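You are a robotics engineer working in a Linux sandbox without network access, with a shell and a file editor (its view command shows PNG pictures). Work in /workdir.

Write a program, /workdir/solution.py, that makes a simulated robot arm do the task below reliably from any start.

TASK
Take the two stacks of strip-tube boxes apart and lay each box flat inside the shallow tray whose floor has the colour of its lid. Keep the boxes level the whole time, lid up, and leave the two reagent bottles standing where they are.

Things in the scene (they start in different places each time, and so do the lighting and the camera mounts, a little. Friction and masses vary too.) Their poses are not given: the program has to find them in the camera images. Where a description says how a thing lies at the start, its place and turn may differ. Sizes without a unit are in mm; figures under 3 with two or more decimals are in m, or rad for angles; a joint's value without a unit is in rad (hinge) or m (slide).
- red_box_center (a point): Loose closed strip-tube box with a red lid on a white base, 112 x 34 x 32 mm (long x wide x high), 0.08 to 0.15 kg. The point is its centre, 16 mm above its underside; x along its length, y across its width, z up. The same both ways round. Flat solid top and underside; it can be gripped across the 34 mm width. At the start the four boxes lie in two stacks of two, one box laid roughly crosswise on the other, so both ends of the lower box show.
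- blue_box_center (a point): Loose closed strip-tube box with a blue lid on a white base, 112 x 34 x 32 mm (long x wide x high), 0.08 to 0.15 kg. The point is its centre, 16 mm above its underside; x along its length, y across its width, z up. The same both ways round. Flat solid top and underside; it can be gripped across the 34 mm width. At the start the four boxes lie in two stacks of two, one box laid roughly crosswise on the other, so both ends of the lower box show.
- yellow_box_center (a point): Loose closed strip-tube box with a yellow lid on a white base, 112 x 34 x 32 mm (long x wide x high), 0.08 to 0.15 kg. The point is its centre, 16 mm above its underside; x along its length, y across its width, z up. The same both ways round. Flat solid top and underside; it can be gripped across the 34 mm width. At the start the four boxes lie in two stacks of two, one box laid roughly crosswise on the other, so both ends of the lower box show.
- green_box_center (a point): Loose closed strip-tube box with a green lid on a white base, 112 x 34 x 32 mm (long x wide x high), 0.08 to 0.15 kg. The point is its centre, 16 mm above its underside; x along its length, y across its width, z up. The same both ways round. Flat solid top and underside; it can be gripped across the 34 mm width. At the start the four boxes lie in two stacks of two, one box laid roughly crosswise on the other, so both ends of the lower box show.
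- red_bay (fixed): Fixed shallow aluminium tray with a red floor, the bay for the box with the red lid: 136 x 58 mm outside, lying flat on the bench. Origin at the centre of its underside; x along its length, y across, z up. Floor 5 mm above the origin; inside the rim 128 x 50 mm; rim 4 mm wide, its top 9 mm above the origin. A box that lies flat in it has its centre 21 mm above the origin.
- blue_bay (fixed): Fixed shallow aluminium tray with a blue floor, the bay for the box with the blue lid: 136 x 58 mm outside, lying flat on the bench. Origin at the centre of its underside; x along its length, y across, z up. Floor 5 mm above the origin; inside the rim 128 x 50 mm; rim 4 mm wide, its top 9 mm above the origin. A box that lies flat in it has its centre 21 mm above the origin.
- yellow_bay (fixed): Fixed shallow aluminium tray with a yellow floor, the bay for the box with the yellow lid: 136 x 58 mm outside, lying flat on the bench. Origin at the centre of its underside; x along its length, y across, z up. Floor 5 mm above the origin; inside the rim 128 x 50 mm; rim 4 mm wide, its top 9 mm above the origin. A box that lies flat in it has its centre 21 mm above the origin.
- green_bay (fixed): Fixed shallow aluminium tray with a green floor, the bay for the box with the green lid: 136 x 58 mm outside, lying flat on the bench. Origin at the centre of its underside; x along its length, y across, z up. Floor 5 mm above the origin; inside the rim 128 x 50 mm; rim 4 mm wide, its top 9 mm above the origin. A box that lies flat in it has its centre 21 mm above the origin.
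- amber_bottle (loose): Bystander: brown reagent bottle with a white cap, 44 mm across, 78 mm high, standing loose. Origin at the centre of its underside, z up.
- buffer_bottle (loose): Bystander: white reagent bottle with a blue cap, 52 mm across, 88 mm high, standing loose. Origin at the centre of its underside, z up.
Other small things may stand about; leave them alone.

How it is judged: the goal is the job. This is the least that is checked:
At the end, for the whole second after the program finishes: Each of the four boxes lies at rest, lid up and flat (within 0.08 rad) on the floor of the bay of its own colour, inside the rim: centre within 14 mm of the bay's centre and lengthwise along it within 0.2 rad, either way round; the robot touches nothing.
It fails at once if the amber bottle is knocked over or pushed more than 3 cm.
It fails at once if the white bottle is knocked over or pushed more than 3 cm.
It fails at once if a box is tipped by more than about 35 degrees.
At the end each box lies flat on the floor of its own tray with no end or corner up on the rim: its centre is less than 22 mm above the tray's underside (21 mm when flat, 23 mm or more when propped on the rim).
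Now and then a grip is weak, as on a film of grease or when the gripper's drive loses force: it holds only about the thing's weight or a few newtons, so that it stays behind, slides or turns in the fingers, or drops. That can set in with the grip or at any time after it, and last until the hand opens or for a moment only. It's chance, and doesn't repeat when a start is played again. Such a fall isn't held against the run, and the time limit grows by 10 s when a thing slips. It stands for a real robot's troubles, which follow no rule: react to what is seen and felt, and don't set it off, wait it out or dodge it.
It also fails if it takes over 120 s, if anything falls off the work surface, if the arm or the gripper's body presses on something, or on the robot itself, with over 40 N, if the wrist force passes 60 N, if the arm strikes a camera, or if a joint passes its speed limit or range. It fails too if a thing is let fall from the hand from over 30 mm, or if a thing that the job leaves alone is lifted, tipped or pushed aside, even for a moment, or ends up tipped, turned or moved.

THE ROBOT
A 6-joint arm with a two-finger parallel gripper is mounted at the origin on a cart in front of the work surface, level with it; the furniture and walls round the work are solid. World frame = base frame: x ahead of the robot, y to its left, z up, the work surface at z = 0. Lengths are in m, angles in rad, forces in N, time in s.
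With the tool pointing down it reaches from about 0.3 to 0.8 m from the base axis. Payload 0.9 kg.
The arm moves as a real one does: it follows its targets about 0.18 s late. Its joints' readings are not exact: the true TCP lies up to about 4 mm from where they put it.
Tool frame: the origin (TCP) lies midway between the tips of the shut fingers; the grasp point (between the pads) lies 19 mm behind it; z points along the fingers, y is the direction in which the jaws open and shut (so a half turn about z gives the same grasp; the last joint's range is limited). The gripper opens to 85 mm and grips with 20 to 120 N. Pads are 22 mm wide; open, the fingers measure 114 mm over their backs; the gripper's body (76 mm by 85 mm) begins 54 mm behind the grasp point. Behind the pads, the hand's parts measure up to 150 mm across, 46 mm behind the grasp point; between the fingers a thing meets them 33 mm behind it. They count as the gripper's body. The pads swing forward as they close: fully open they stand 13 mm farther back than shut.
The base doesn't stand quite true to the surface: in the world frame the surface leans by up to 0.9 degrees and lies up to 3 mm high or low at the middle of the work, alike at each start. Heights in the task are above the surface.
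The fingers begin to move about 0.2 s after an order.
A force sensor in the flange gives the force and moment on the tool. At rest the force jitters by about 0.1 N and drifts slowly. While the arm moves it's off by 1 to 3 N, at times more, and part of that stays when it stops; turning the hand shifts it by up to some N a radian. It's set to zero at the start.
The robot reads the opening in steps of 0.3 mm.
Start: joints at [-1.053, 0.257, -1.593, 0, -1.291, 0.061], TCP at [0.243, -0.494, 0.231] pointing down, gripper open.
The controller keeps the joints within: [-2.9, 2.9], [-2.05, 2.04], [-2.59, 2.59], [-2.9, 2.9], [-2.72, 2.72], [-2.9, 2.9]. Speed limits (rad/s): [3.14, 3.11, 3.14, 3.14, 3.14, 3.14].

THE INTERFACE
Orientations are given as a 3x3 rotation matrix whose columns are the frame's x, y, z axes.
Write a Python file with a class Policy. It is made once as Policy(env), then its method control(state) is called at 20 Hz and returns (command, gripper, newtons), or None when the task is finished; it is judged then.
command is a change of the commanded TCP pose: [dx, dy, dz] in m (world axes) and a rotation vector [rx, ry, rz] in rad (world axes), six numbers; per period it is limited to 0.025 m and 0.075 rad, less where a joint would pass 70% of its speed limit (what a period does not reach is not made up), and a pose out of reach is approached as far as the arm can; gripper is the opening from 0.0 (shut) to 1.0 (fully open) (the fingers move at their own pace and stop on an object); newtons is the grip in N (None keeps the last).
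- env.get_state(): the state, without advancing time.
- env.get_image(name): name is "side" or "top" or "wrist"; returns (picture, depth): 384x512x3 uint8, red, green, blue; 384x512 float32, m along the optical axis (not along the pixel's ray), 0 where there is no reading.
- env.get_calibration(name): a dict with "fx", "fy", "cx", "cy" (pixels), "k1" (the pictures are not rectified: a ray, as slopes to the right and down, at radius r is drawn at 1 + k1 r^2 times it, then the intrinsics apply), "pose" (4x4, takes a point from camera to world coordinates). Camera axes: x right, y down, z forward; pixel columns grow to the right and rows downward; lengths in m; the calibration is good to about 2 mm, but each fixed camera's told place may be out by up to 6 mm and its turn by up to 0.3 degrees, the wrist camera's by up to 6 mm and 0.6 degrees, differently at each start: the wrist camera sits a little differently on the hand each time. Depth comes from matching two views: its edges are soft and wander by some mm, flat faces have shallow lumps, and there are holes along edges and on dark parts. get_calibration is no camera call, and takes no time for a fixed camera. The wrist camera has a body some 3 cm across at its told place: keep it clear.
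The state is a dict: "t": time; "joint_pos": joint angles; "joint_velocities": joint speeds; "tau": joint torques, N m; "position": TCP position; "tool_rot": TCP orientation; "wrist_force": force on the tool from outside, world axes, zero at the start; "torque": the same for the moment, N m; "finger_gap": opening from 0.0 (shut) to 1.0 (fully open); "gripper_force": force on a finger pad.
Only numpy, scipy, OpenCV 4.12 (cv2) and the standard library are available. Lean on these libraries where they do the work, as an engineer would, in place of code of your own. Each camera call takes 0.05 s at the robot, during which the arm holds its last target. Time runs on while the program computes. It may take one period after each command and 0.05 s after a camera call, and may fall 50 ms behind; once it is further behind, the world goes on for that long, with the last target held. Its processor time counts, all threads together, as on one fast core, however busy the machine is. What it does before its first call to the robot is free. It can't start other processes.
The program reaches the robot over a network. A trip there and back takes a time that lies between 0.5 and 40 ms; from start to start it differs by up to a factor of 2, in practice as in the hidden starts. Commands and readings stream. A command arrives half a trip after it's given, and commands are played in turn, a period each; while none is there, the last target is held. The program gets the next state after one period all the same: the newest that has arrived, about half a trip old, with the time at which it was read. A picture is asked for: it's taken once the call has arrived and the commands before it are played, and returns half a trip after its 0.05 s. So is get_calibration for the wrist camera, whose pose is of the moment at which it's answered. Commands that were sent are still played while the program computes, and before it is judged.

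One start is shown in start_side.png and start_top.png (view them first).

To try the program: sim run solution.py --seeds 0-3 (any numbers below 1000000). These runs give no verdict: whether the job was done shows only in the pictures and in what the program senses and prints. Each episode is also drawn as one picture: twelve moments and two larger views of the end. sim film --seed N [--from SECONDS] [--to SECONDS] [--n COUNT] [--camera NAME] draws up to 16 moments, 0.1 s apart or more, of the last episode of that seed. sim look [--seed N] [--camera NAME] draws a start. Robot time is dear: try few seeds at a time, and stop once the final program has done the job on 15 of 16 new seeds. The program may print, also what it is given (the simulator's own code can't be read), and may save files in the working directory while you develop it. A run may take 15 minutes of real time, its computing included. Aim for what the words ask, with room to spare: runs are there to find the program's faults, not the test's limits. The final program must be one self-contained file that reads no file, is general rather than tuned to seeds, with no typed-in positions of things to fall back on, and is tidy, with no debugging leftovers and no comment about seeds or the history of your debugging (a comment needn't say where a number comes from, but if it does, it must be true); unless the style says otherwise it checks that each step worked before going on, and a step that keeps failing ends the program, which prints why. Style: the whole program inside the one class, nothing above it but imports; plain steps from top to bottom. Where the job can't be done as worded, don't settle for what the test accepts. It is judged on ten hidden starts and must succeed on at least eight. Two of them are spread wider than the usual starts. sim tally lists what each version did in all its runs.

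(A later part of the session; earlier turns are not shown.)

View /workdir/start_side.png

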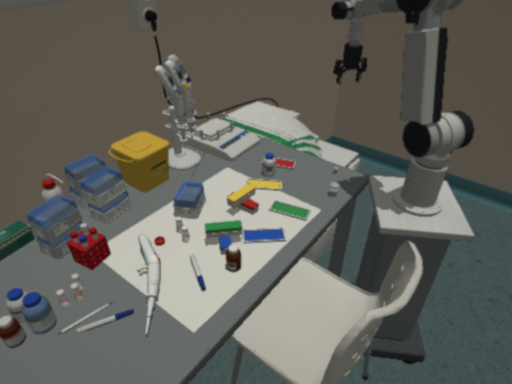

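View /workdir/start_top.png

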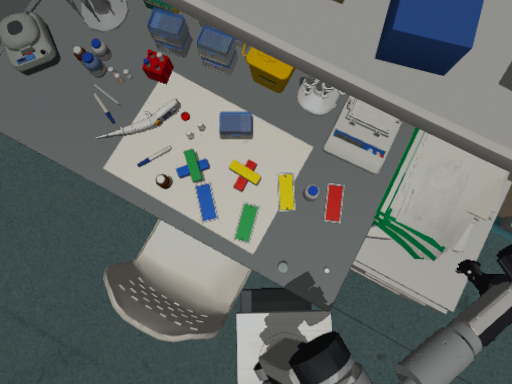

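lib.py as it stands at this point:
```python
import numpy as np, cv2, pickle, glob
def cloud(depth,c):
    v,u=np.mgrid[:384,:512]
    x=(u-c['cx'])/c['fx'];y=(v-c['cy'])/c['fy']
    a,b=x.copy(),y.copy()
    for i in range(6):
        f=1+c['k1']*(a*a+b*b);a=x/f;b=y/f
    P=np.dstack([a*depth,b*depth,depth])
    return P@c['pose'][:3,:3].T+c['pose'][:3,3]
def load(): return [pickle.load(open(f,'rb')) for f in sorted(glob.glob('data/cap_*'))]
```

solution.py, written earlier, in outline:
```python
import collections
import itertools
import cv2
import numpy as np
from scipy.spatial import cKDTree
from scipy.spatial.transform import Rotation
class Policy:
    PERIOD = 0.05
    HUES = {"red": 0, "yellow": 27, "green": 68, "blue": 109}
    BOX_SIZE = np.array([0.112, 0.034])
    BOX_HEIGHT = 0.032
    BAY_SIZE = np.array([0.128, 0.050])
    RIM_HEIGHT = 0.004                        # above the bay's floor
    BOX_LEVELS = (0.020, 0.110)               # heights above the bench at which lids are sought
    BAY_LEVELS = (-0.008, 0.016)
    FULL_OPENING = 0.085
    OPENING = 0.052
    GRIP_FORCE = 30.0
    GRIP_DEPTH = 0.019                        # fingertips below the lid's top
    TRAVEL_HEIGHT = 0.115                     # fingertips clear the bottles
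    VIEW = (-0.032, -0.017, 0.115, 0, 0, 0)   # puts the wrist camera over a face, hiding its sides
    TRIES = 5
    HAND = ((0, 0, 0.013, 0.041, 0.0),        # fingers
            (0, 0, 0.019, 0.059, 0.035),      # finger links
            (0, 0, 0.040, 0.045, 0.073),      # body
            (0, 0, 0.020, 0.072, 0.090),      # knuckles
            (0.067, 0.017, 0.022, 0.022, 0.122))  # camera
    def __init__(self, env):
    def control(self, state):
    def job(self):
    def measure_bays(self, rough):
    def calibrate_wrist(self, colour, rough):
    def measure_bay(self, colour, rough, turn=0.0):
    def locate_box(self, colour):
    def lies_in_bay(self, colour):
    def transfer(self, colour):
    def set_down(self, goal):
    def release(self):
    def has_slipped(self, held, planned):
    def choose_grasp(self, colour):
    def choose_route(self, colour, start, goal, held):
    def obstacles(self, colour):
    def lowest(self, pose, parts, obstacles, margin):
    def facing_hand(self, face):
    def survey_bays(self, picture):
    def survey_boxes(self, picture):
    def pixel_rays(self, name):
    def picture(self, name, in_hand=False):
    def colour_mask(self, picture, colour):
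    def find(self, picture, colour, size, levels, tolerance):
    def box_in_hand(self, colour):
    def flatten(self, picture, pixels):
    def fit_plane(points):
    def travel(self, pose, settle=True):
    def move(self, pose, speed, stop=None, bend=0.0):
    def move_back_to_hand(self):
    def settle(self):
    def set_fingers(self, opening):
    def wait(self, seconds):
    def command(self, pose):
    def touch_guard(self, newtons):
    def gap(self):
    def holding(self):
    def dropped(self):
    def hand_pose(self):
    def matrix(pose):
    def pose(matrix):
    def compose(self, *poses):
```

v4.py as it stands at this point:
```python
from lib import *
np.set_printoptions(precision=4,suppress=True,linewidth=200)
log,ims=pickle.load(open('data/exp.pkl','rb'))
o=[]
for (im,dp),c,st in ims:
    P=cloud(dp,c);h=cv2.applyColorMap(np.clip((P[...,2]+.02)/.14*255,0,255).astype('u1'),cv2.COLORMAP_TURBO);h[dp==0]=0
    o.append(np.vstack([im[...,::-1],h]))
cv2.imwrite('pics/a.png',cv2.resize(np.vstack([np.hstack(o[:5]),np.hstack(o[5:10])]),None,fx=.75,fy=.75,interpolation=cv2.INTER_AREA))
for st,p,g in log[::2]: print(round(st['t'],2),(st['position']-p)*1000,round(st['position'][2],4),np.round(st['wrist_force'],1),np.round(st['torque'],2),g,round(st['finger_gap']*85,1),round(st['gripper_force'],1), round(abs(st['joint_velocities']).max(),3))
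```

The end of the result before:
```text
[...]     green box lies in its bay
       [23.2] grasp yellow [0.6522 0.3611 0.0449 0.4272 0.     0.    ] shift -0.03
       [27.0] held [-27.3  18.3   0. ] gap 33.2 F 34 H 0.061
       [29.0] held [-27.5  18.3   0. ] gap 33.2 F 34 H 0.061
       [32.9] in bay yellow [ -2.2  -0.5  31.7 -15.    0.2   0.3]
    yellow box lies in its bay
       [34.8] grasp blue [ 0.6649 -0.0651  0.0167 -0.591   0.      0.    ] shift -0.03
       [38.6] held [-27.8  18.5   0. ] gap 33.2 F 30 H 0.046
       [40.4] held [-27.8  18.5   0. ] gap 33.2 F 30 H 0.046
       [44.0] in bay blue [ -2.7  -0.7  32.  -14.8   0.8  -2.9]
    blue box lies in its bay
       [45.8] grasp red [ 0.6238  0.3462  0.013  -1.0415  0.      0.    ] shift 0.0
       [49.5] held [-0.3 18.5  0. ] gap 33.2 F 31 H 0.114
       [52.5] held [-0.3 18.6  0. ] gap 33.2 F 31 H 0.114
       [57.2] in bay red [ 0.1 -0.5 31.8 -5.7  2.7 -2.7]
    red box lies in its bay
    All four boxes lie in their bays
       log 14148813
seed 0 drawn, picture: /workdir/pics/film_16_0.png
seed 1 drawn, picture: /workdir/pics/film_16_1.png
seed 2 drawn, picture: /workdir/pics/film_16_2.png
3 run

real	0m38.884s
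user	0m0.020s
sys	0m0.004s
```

```bash
cd /workdir; cat > v5.py <<'E'
from lib import *
import sys
np.set_printoptions(precision=1,suppress=True,linewidth=200)
log,pics,mount=pickle.load(open('data/run_%s.pkl'%sys.argv[1],'rb'))
a,b=float(sys.argv[2]),float(sys.argv[3]);k=int(sys.argv[4]) if len(sys.argv)>4 else 2
for st,p,g in log[::k]:
  if a<st['t']<b: print(round(st['t'],2),st['position']*1000,'tz %.1f'%(p[2]*1000),st['wrist_force'],g,round(st['finger_gap']*85,1),round(st['gripper_force'],1))
F=np.array([st['wrist_force'] for st,_,_ in log]);i=np.linalg.norm(F,axis=1).argmax();print('peak',log[i][0]['t'],F[i],'fz',F[:,2].max())
E
python3 v5.py 14148707 44 53 3;python3 v5.py 14148813 0 0; python3 v5.py 14147682 0 0
cat > v6.py <<'E'
from lib import *
import sys
log,pics,mount=pickle.load(open('data/run_%s.pkl'%sys.argv[1],'rb'))
o=[cv2.putText(cv2.resize(p[2][...,::-1],(320,240),interpolation=cv2.INTER_AREA),'%.1f'%p[1],(5,20),0,.6,(255,0,255),2) for p in pics]
while len(o)%6:o.append(o[0]*0)
cv2.imwrite('pics/a.png',np.vstack([np.hstack(o[i:i+6]) for i in range(0,len(o),6)]))
E
python3 v6.py 14148813
```

View /workdir/pics/a.png

View /workdir/pics/film_16_2.png

```text
44.01 [649.6 149.8 150.1] tz 143.8 [-8.3 -7.7 -0.1] 0.052 51.9 0.0
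44.16 [651.1 154.3 146. ] tz 126.5 [-9.  -7.3  0.7] 0.052 51.9 0.0
44.31 [656.9 168.3 131.7] tz 115.0 [-7.3 -6.3  0.5] 0.052 51.9 0.0
44.46 [660.9 180.7 118. ] tz 105.8 [-8.1 -6.  -1.4] 0.052 51.9 0.0
44.61 [664.  184.5 109.5] tz 82.9 [-8.2 -8.1  1. ] 0.052 51.9 0.0
44.76 [666.1 185.4  92.2] tz 57.0 [-8.  -7.6 -0.1] 0.052 51.9 0.0
44.91 [664.3 184.8  66.2] tz 43.3 [-7.2 -5.9 -0.9] 0.052 51.9 0.0
45.06 [663.6 184.5  49.1] tz 41.7 [-8.7 -8.1 -0. ] 0.052 51.9 0.0
45.21 [663.7 184.9  44. ] tz 41.7 [-7.9 -7.2  0.1] 0.052 51.9 0.0
45.36 [664.  185.1  43.2] tz 41.7 [-8.3 -6.9  0.2] 0.052 51.9 0.0
45.51 [664.  185.1  42.4] tz 35.5 [-8.3 -7.3 -0.1] 0.052 51.9 0.0
45.66 [663.9 185.   37.9] tz 28.0 [-8.6 -6.8  0. ] 0.052 51.9 0.0
45.81 [663.6 185.   30.6] tz 20.5 [-8.3 -6.9 -0. ] 0.052 51.9 0.0
45.96 [663.6 184.9  23.2] tz 16.7 [-7.6 -6.9 -0.9] 0.052 51.9 0.0
46.11 [663.4 184.9  18.4] tz 16.7 [-8.1 -7.4  0.4] 0.052 51.9 0.0
46.26 [663.7 185.   17.6] tz 16.7 [-8.1 -7.3  0.3] 0.0 51.9 0.0
46.41 [663.7 185.   17.5] tz 16.7 [-8.4 -7.1 -0.1] 0.0 51.9 0.0
46.56 [663.7 185.   17.4] tz 16.7 [-7.9 -7.6 -0.1] 0.0 35.0 0.0
46.71 [664.  185.1  17.5] tz 16.7 [-8.3 -6.6  9. ] 0.0 33.2 31.7
46.86 [664.  185.1  17.5] tz 18.7 [-8.  -6.9  8.7] 0.0 33.2 31.7
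47.01 [663.9 185.   17.4] tz 24.7 [-7.6 -7.1  0.5] 0.0 33.5 17.6
47.16 [661.9 184.4  19.1] tz 28.7 [-7.5 -6.9 -0.8] 0.0 33.5 14.3
47.31 [661.7 184.3  24.7] tz 28.7 [-7.9 -6.8 -1. ] 0.0 33.5 14.3
47.46 [662.5 184.6  27.5] tz 28.7 [-8.2 -6.9 -1.5] 0.0 33.5 14.3
47.69 [663.3 184.8  28.7] tz 32.0 [-8.1 -7.2 -1.7] 0.0 33.5 14.3
47.84 [663.2 184.8  31.5] tz 41.7 [-7.8 -6.3 -1.6] 0.0 33.5 14.3
47.99 [663.6 184.9  39.6] tz 48.2 [-6.8 -6.6 -2. ] 0.0 33.5 14.3
48.14 [664.  185.1  46.9] tz 48.2 [-8.9 -7.1 -1.9] 0.0 33.5 14.3
48.29 [659.2 177.3  49.5] tz 48.2 [-7.1 -5.9 -1.5] 0.0 33.5 14.3
48.44 [647.5 151.1  49.1] tz 48.2 [-7.2 -5.  -1.6] 0.0 33.5 14.3
48.59 [632.4 115.8  49.9] tz 48.2 [-8.1 -6.8 -1. ] 0.0 33.5 14.3
48.74 [615.8  78.2  50.2] tz 48.2 [-7.5 -6.  -1.4] 0.0 33.5 14.3
48.89 [598.7  40.3  50.3] tz 48.2 [-7.3 -5.4 -1.8] 0.0 33.5 14.3
49.04 [581.6   2.2  50.3] tz 48.2 [-7.1 -5.8 -0.3] 0.0 33.5 14.3
49.19 [564.4 -35.8  50.3] tz 48.2 [-8.7 -3.4 -1.4] 0.0 33.5 14.3
49.34 [547.3 -73.9  50.3] tz 48.2 [-8.  -2.9 -0.4] 0.0 33.5 14.3
49.49 [ 530.1 -111.9   50.3] tz 48.2 [-8.1 -4.1 -0.7] 0.0 33.5 14.3
49.64 [ 513.2 -149.3   50.3] tz 48.2 [-7.6 -3.2 -1. ] 0.0 33.5 14.3
49.79 [ 499.9 -178.    50.3] tz 48.2 [-7.9 -2.9 -1.8] 0.0 33.5 14.3
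49.94 [ 493.6 -190.8   49.6] tz 48.2 [-7.2 -3.  -1.1] 0.0 33.5 14.3
50.09 [ 491.9 -193.5   49. ] tz 48.2 [-6.1 -2.2 -2. ] 0.0 33.5 14.3
50.33 [ 491.3 -194.4   48.8] tz 48.2 [-6.8 -2.6 -1.3] 0.0 33.5 14.3
50.48 [ 491.  -194.7   48.6] tz 48.2 [-7.  -2.7 -1.8] 0.0 33.5 14.3
50.62 [ 490.7 -195.    48.6] tz 43.7 [-7.  -2.2 -1.3] 0.0 33.5 14.3
50.77 [ 491.7 -195.5   47.7] tz 34.9 [-7.  -3.1 -0.9] 0.0 33.5 14.3
50.92 [ 491.6 -195.5   40.1] tz 27.5 [-8.  -3.8 -0.9] 0.0 33.5 14.3
51.08 [ 490.5 -195.1   31.3] tz 26.1 [-6.7 -2.8 -1.5] 0.0 33.5 14.3
51.23 [ 490.5 -195.1   27.7] tz 24.3 [-6.8 -2.4 -1. ] 0.0 33.5 14.3
51.38 [ 490.6 -195.2   25.7] tz 22.5 [-6.5 -2.5 -1.3] 0.0 33.5 14.3
51.52 [ 490.6 -195.2   23.8] tz 20.8 [-6.7 -2.4 -0.5] 0.0 33.5 14.3
51.67 [ 490.8 -195.2   22.2] tz 19.0 [-7.3 -2.7  1.4] 0.0 33.5 14.4
51.83 [ 490.8 -195.3   20.4] tz 17.5 [-6.7 -3.3  1.5] 0.0 33.5 14.3
51.98 [ 490.9 -195.3   19.6] tz 17.5 [-9.3 -2.1 16. ] 0.052 33.2 34.0
52.12 [ 490.7 -195.2   18.6] tz 17.5 [-7.7 -3.4 -0.4] 0.052 42.7 0.0
52.27 [ 490.2 -195.    17.8] tz 17.5 [-7.3 -3.3 -1.2] 0.052 51.9 0.0
52.42 [ 490.2 -195.    17.8] tz 19.6 [-7.3 -3.3 -1.2] 0.052 51.9 0.0
52.58 [ 489.9 -195.    17.9] tz 37.8 [-6.7 -3.9 -1.4] 0.052 51.9 0.0
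52.73 [ 486.7 -193.9   30.1] tz 72.4 [-7.6 -2.3 -2.7] 0.052 51.9 0.0
52.88 [ 488.6 -194.5   60.3] tz 102.8 [-7.  -1.6 -0.1] 0.052 51.9 0.0
peak 39.7583 [-11.1   1.5  25.8] fz 25.83495688983841
peak 55.3417 [-3.9  2.2 25.5] fz 25.457185042108502
peak 42.3417 [-2.8  9.4 24.3] fz 24.28543532779956
```

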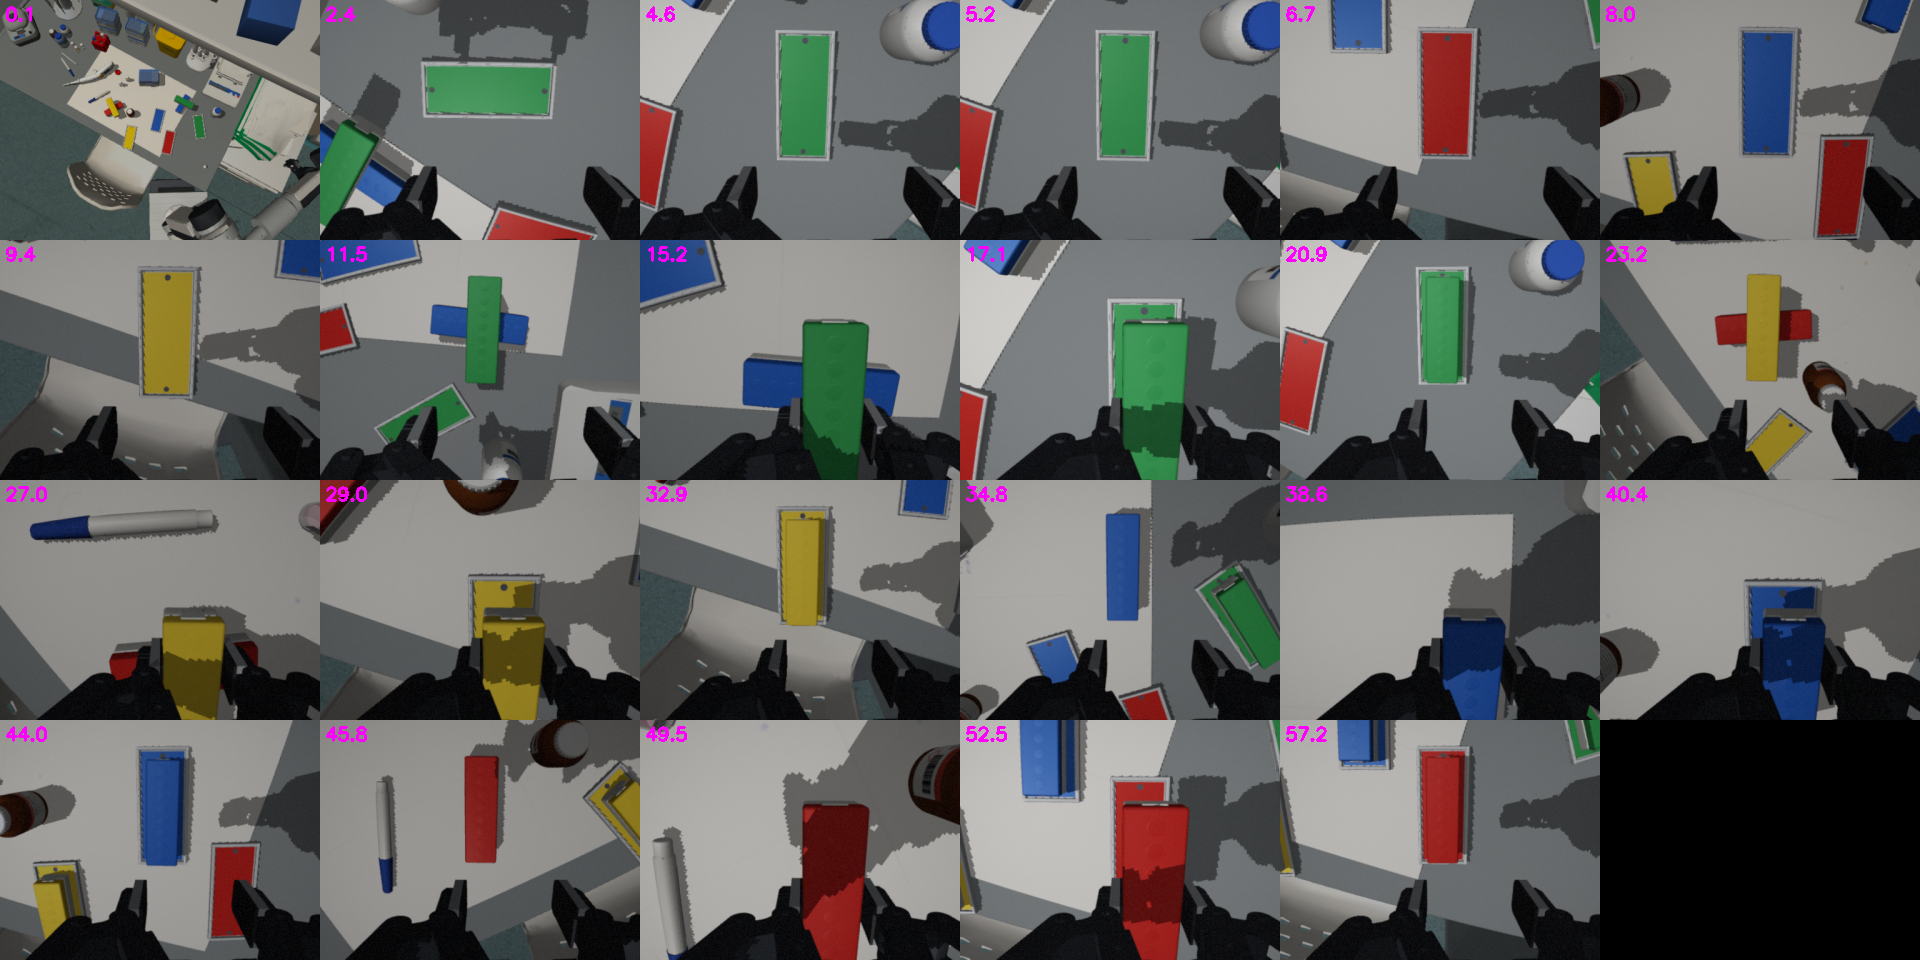

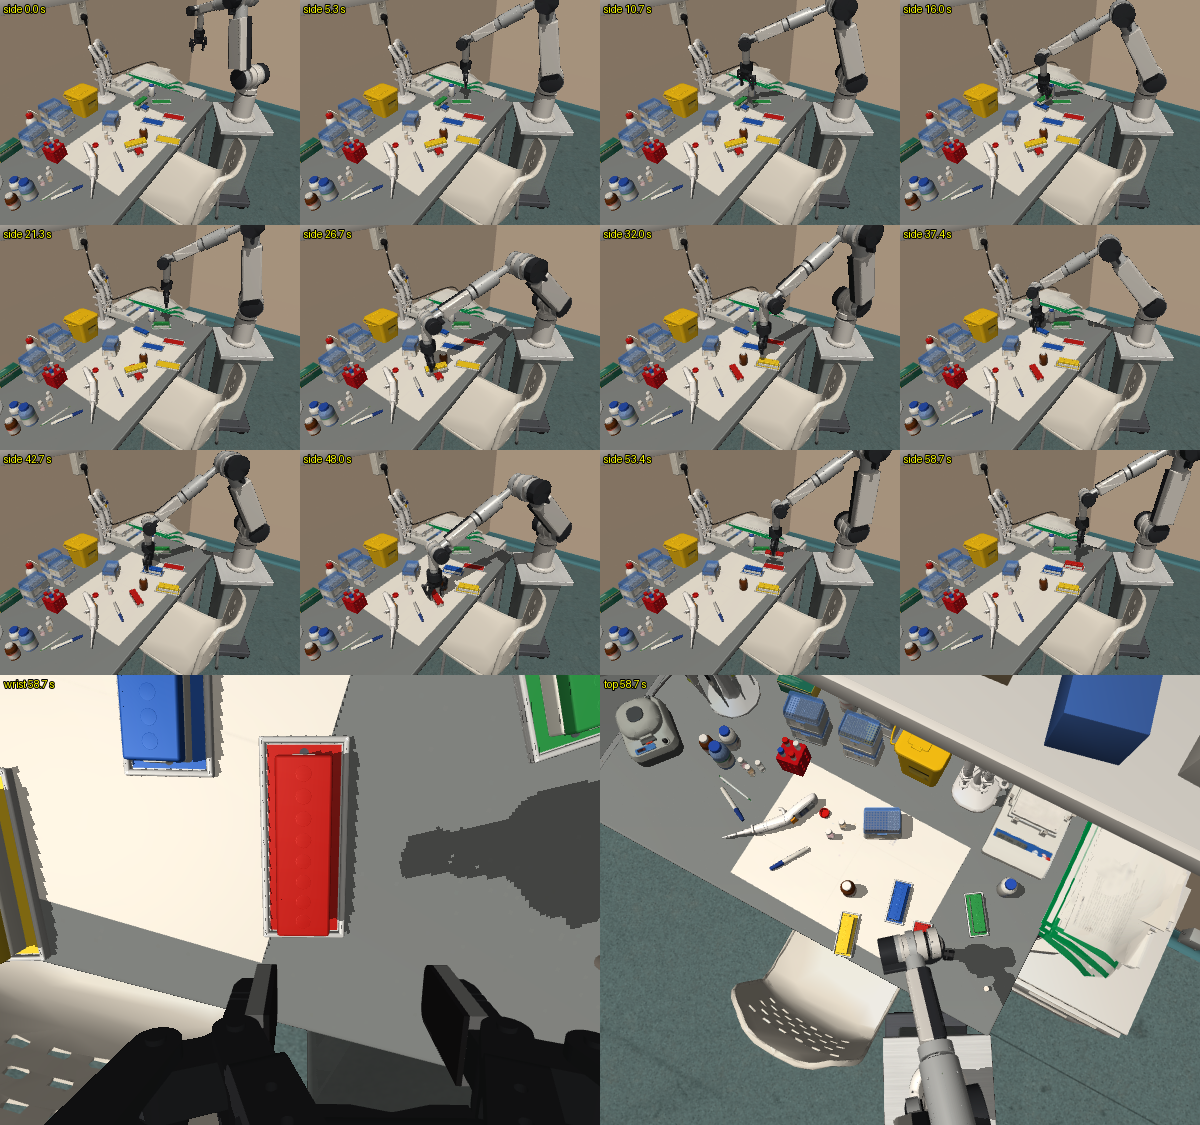

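```bash
cd /workdir; cat > v7.py <<'E'
from lib import *
from solution import Policy
np.set_printoptions(precision=3,suppress=True,linewidth=200)
D=load()
class Env:
    def __init__(s,d): s.d=d
    def get_state(s): return s.d['state']
    def get_calibration(s,n): return s.d[n][1]
    def get_image(s,n): return s.d[n][0]
o=[]
log,pics,mount=pickle.load(open('data/run_14148813.pkl','rb'))
D[2]['top']=((pics[0][2],pics[0][3]),D[2]['top'][1])
for k in (2,1,0,8):
    p=Policy(Env(D[k])); p.bays=p.survey_bays(p.picture('top'))
    M=np.zeros((600,900,3),'u1')
    for q in p.clutter[np.argsort(p.clutter[:,2])]:
        c=cv2.applyColorMap(np.array([[min(255,q[2]/.12*255)]],'u1'),cv2.COLORMAP_TURBO)[0,0].tolist()
        cv2.circle(M,(int((.5-q[1])*1000),int((.92-q[0])*1000)),2,c,-1)
    for b in list(p.boxes.values())+list(p.bays.values()):
        q=p.apply(b,p.face_points(2,2))[[0,1,3,2]]
        cv2.polylines(M,[np.c_[(.5-q[:,1])*1000,(.92-q[:,0])*1000].astype('i4')],True,(255,255,255))
    o.append(M)
cv2.imwrite('pics/a.png',np.vstack([np.hstack(o[:2]),np.hstack(o[2:])]))
# arm geometry
Q=np.array([s['joint_pos'] for s,_,_ in log]);P=np.array([s['position'] for s,_,_ in log])
r=P[:,0]*np.cos(Q[:,0])+P[:,1]*np.sin(Q[:,0]);a=Q[:,1];b=Q[:,1]-Q[:,2]
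for sg in(1,-1):
  b=Q[:,1]+sg*Q[:,2];Z=0*a;O=Z+1
  A=np.vstack([np.c_[np.sin(a),np.sin(b),np.cos(b),O,Z],np.c_[np.cos(a),np.cos(b),-np.sin(b),Z,O]])
  x,res=np.linalg.lstsq(A,np.r_[r,P[:,2]],rcond=None)[:2];print(x,np.sqrt(res/len(A)))
(im,dp),c=D[0]['side'];C=cloud(dp,c)[dp>0];(im,dp),c=D[0]['top'];C=np.vstack([C,cloud(dp,c)[dp>0]])
u=np.array([np.cos(-1.053),np.sin(-1.053)]);rr=C[:,:2]@u;ll=C[:,:2]@[-u[1],u[0]]
for r0 in np.arange(0,.7,.05):
    m=(abs(ll)<.15)&(abs(rr-r0)<.012)&(C[:,2]>.2)
    if m.sum():print(round(r0,2),np.percentile(C[m,2],97).round(3))
E
python3 v7.py
```

View /workdir/pics/a.png

```text
[ 0.406  0.061  0.001  0.448 -0.285] [0.035]
[ 0.409  0.463  0.001  0.001 -0.035] [0.001]
0.0 0.5
0.05 0.693
0.1 0.714
0.15 0.696
0.2 0.652
0.25 0.658
0.3 0.643
0.35 0.625
0.4 0.609
0.45 0.594
0.5 0.564
0.55 0.556
0.6 0.517
0.65 0.488
```

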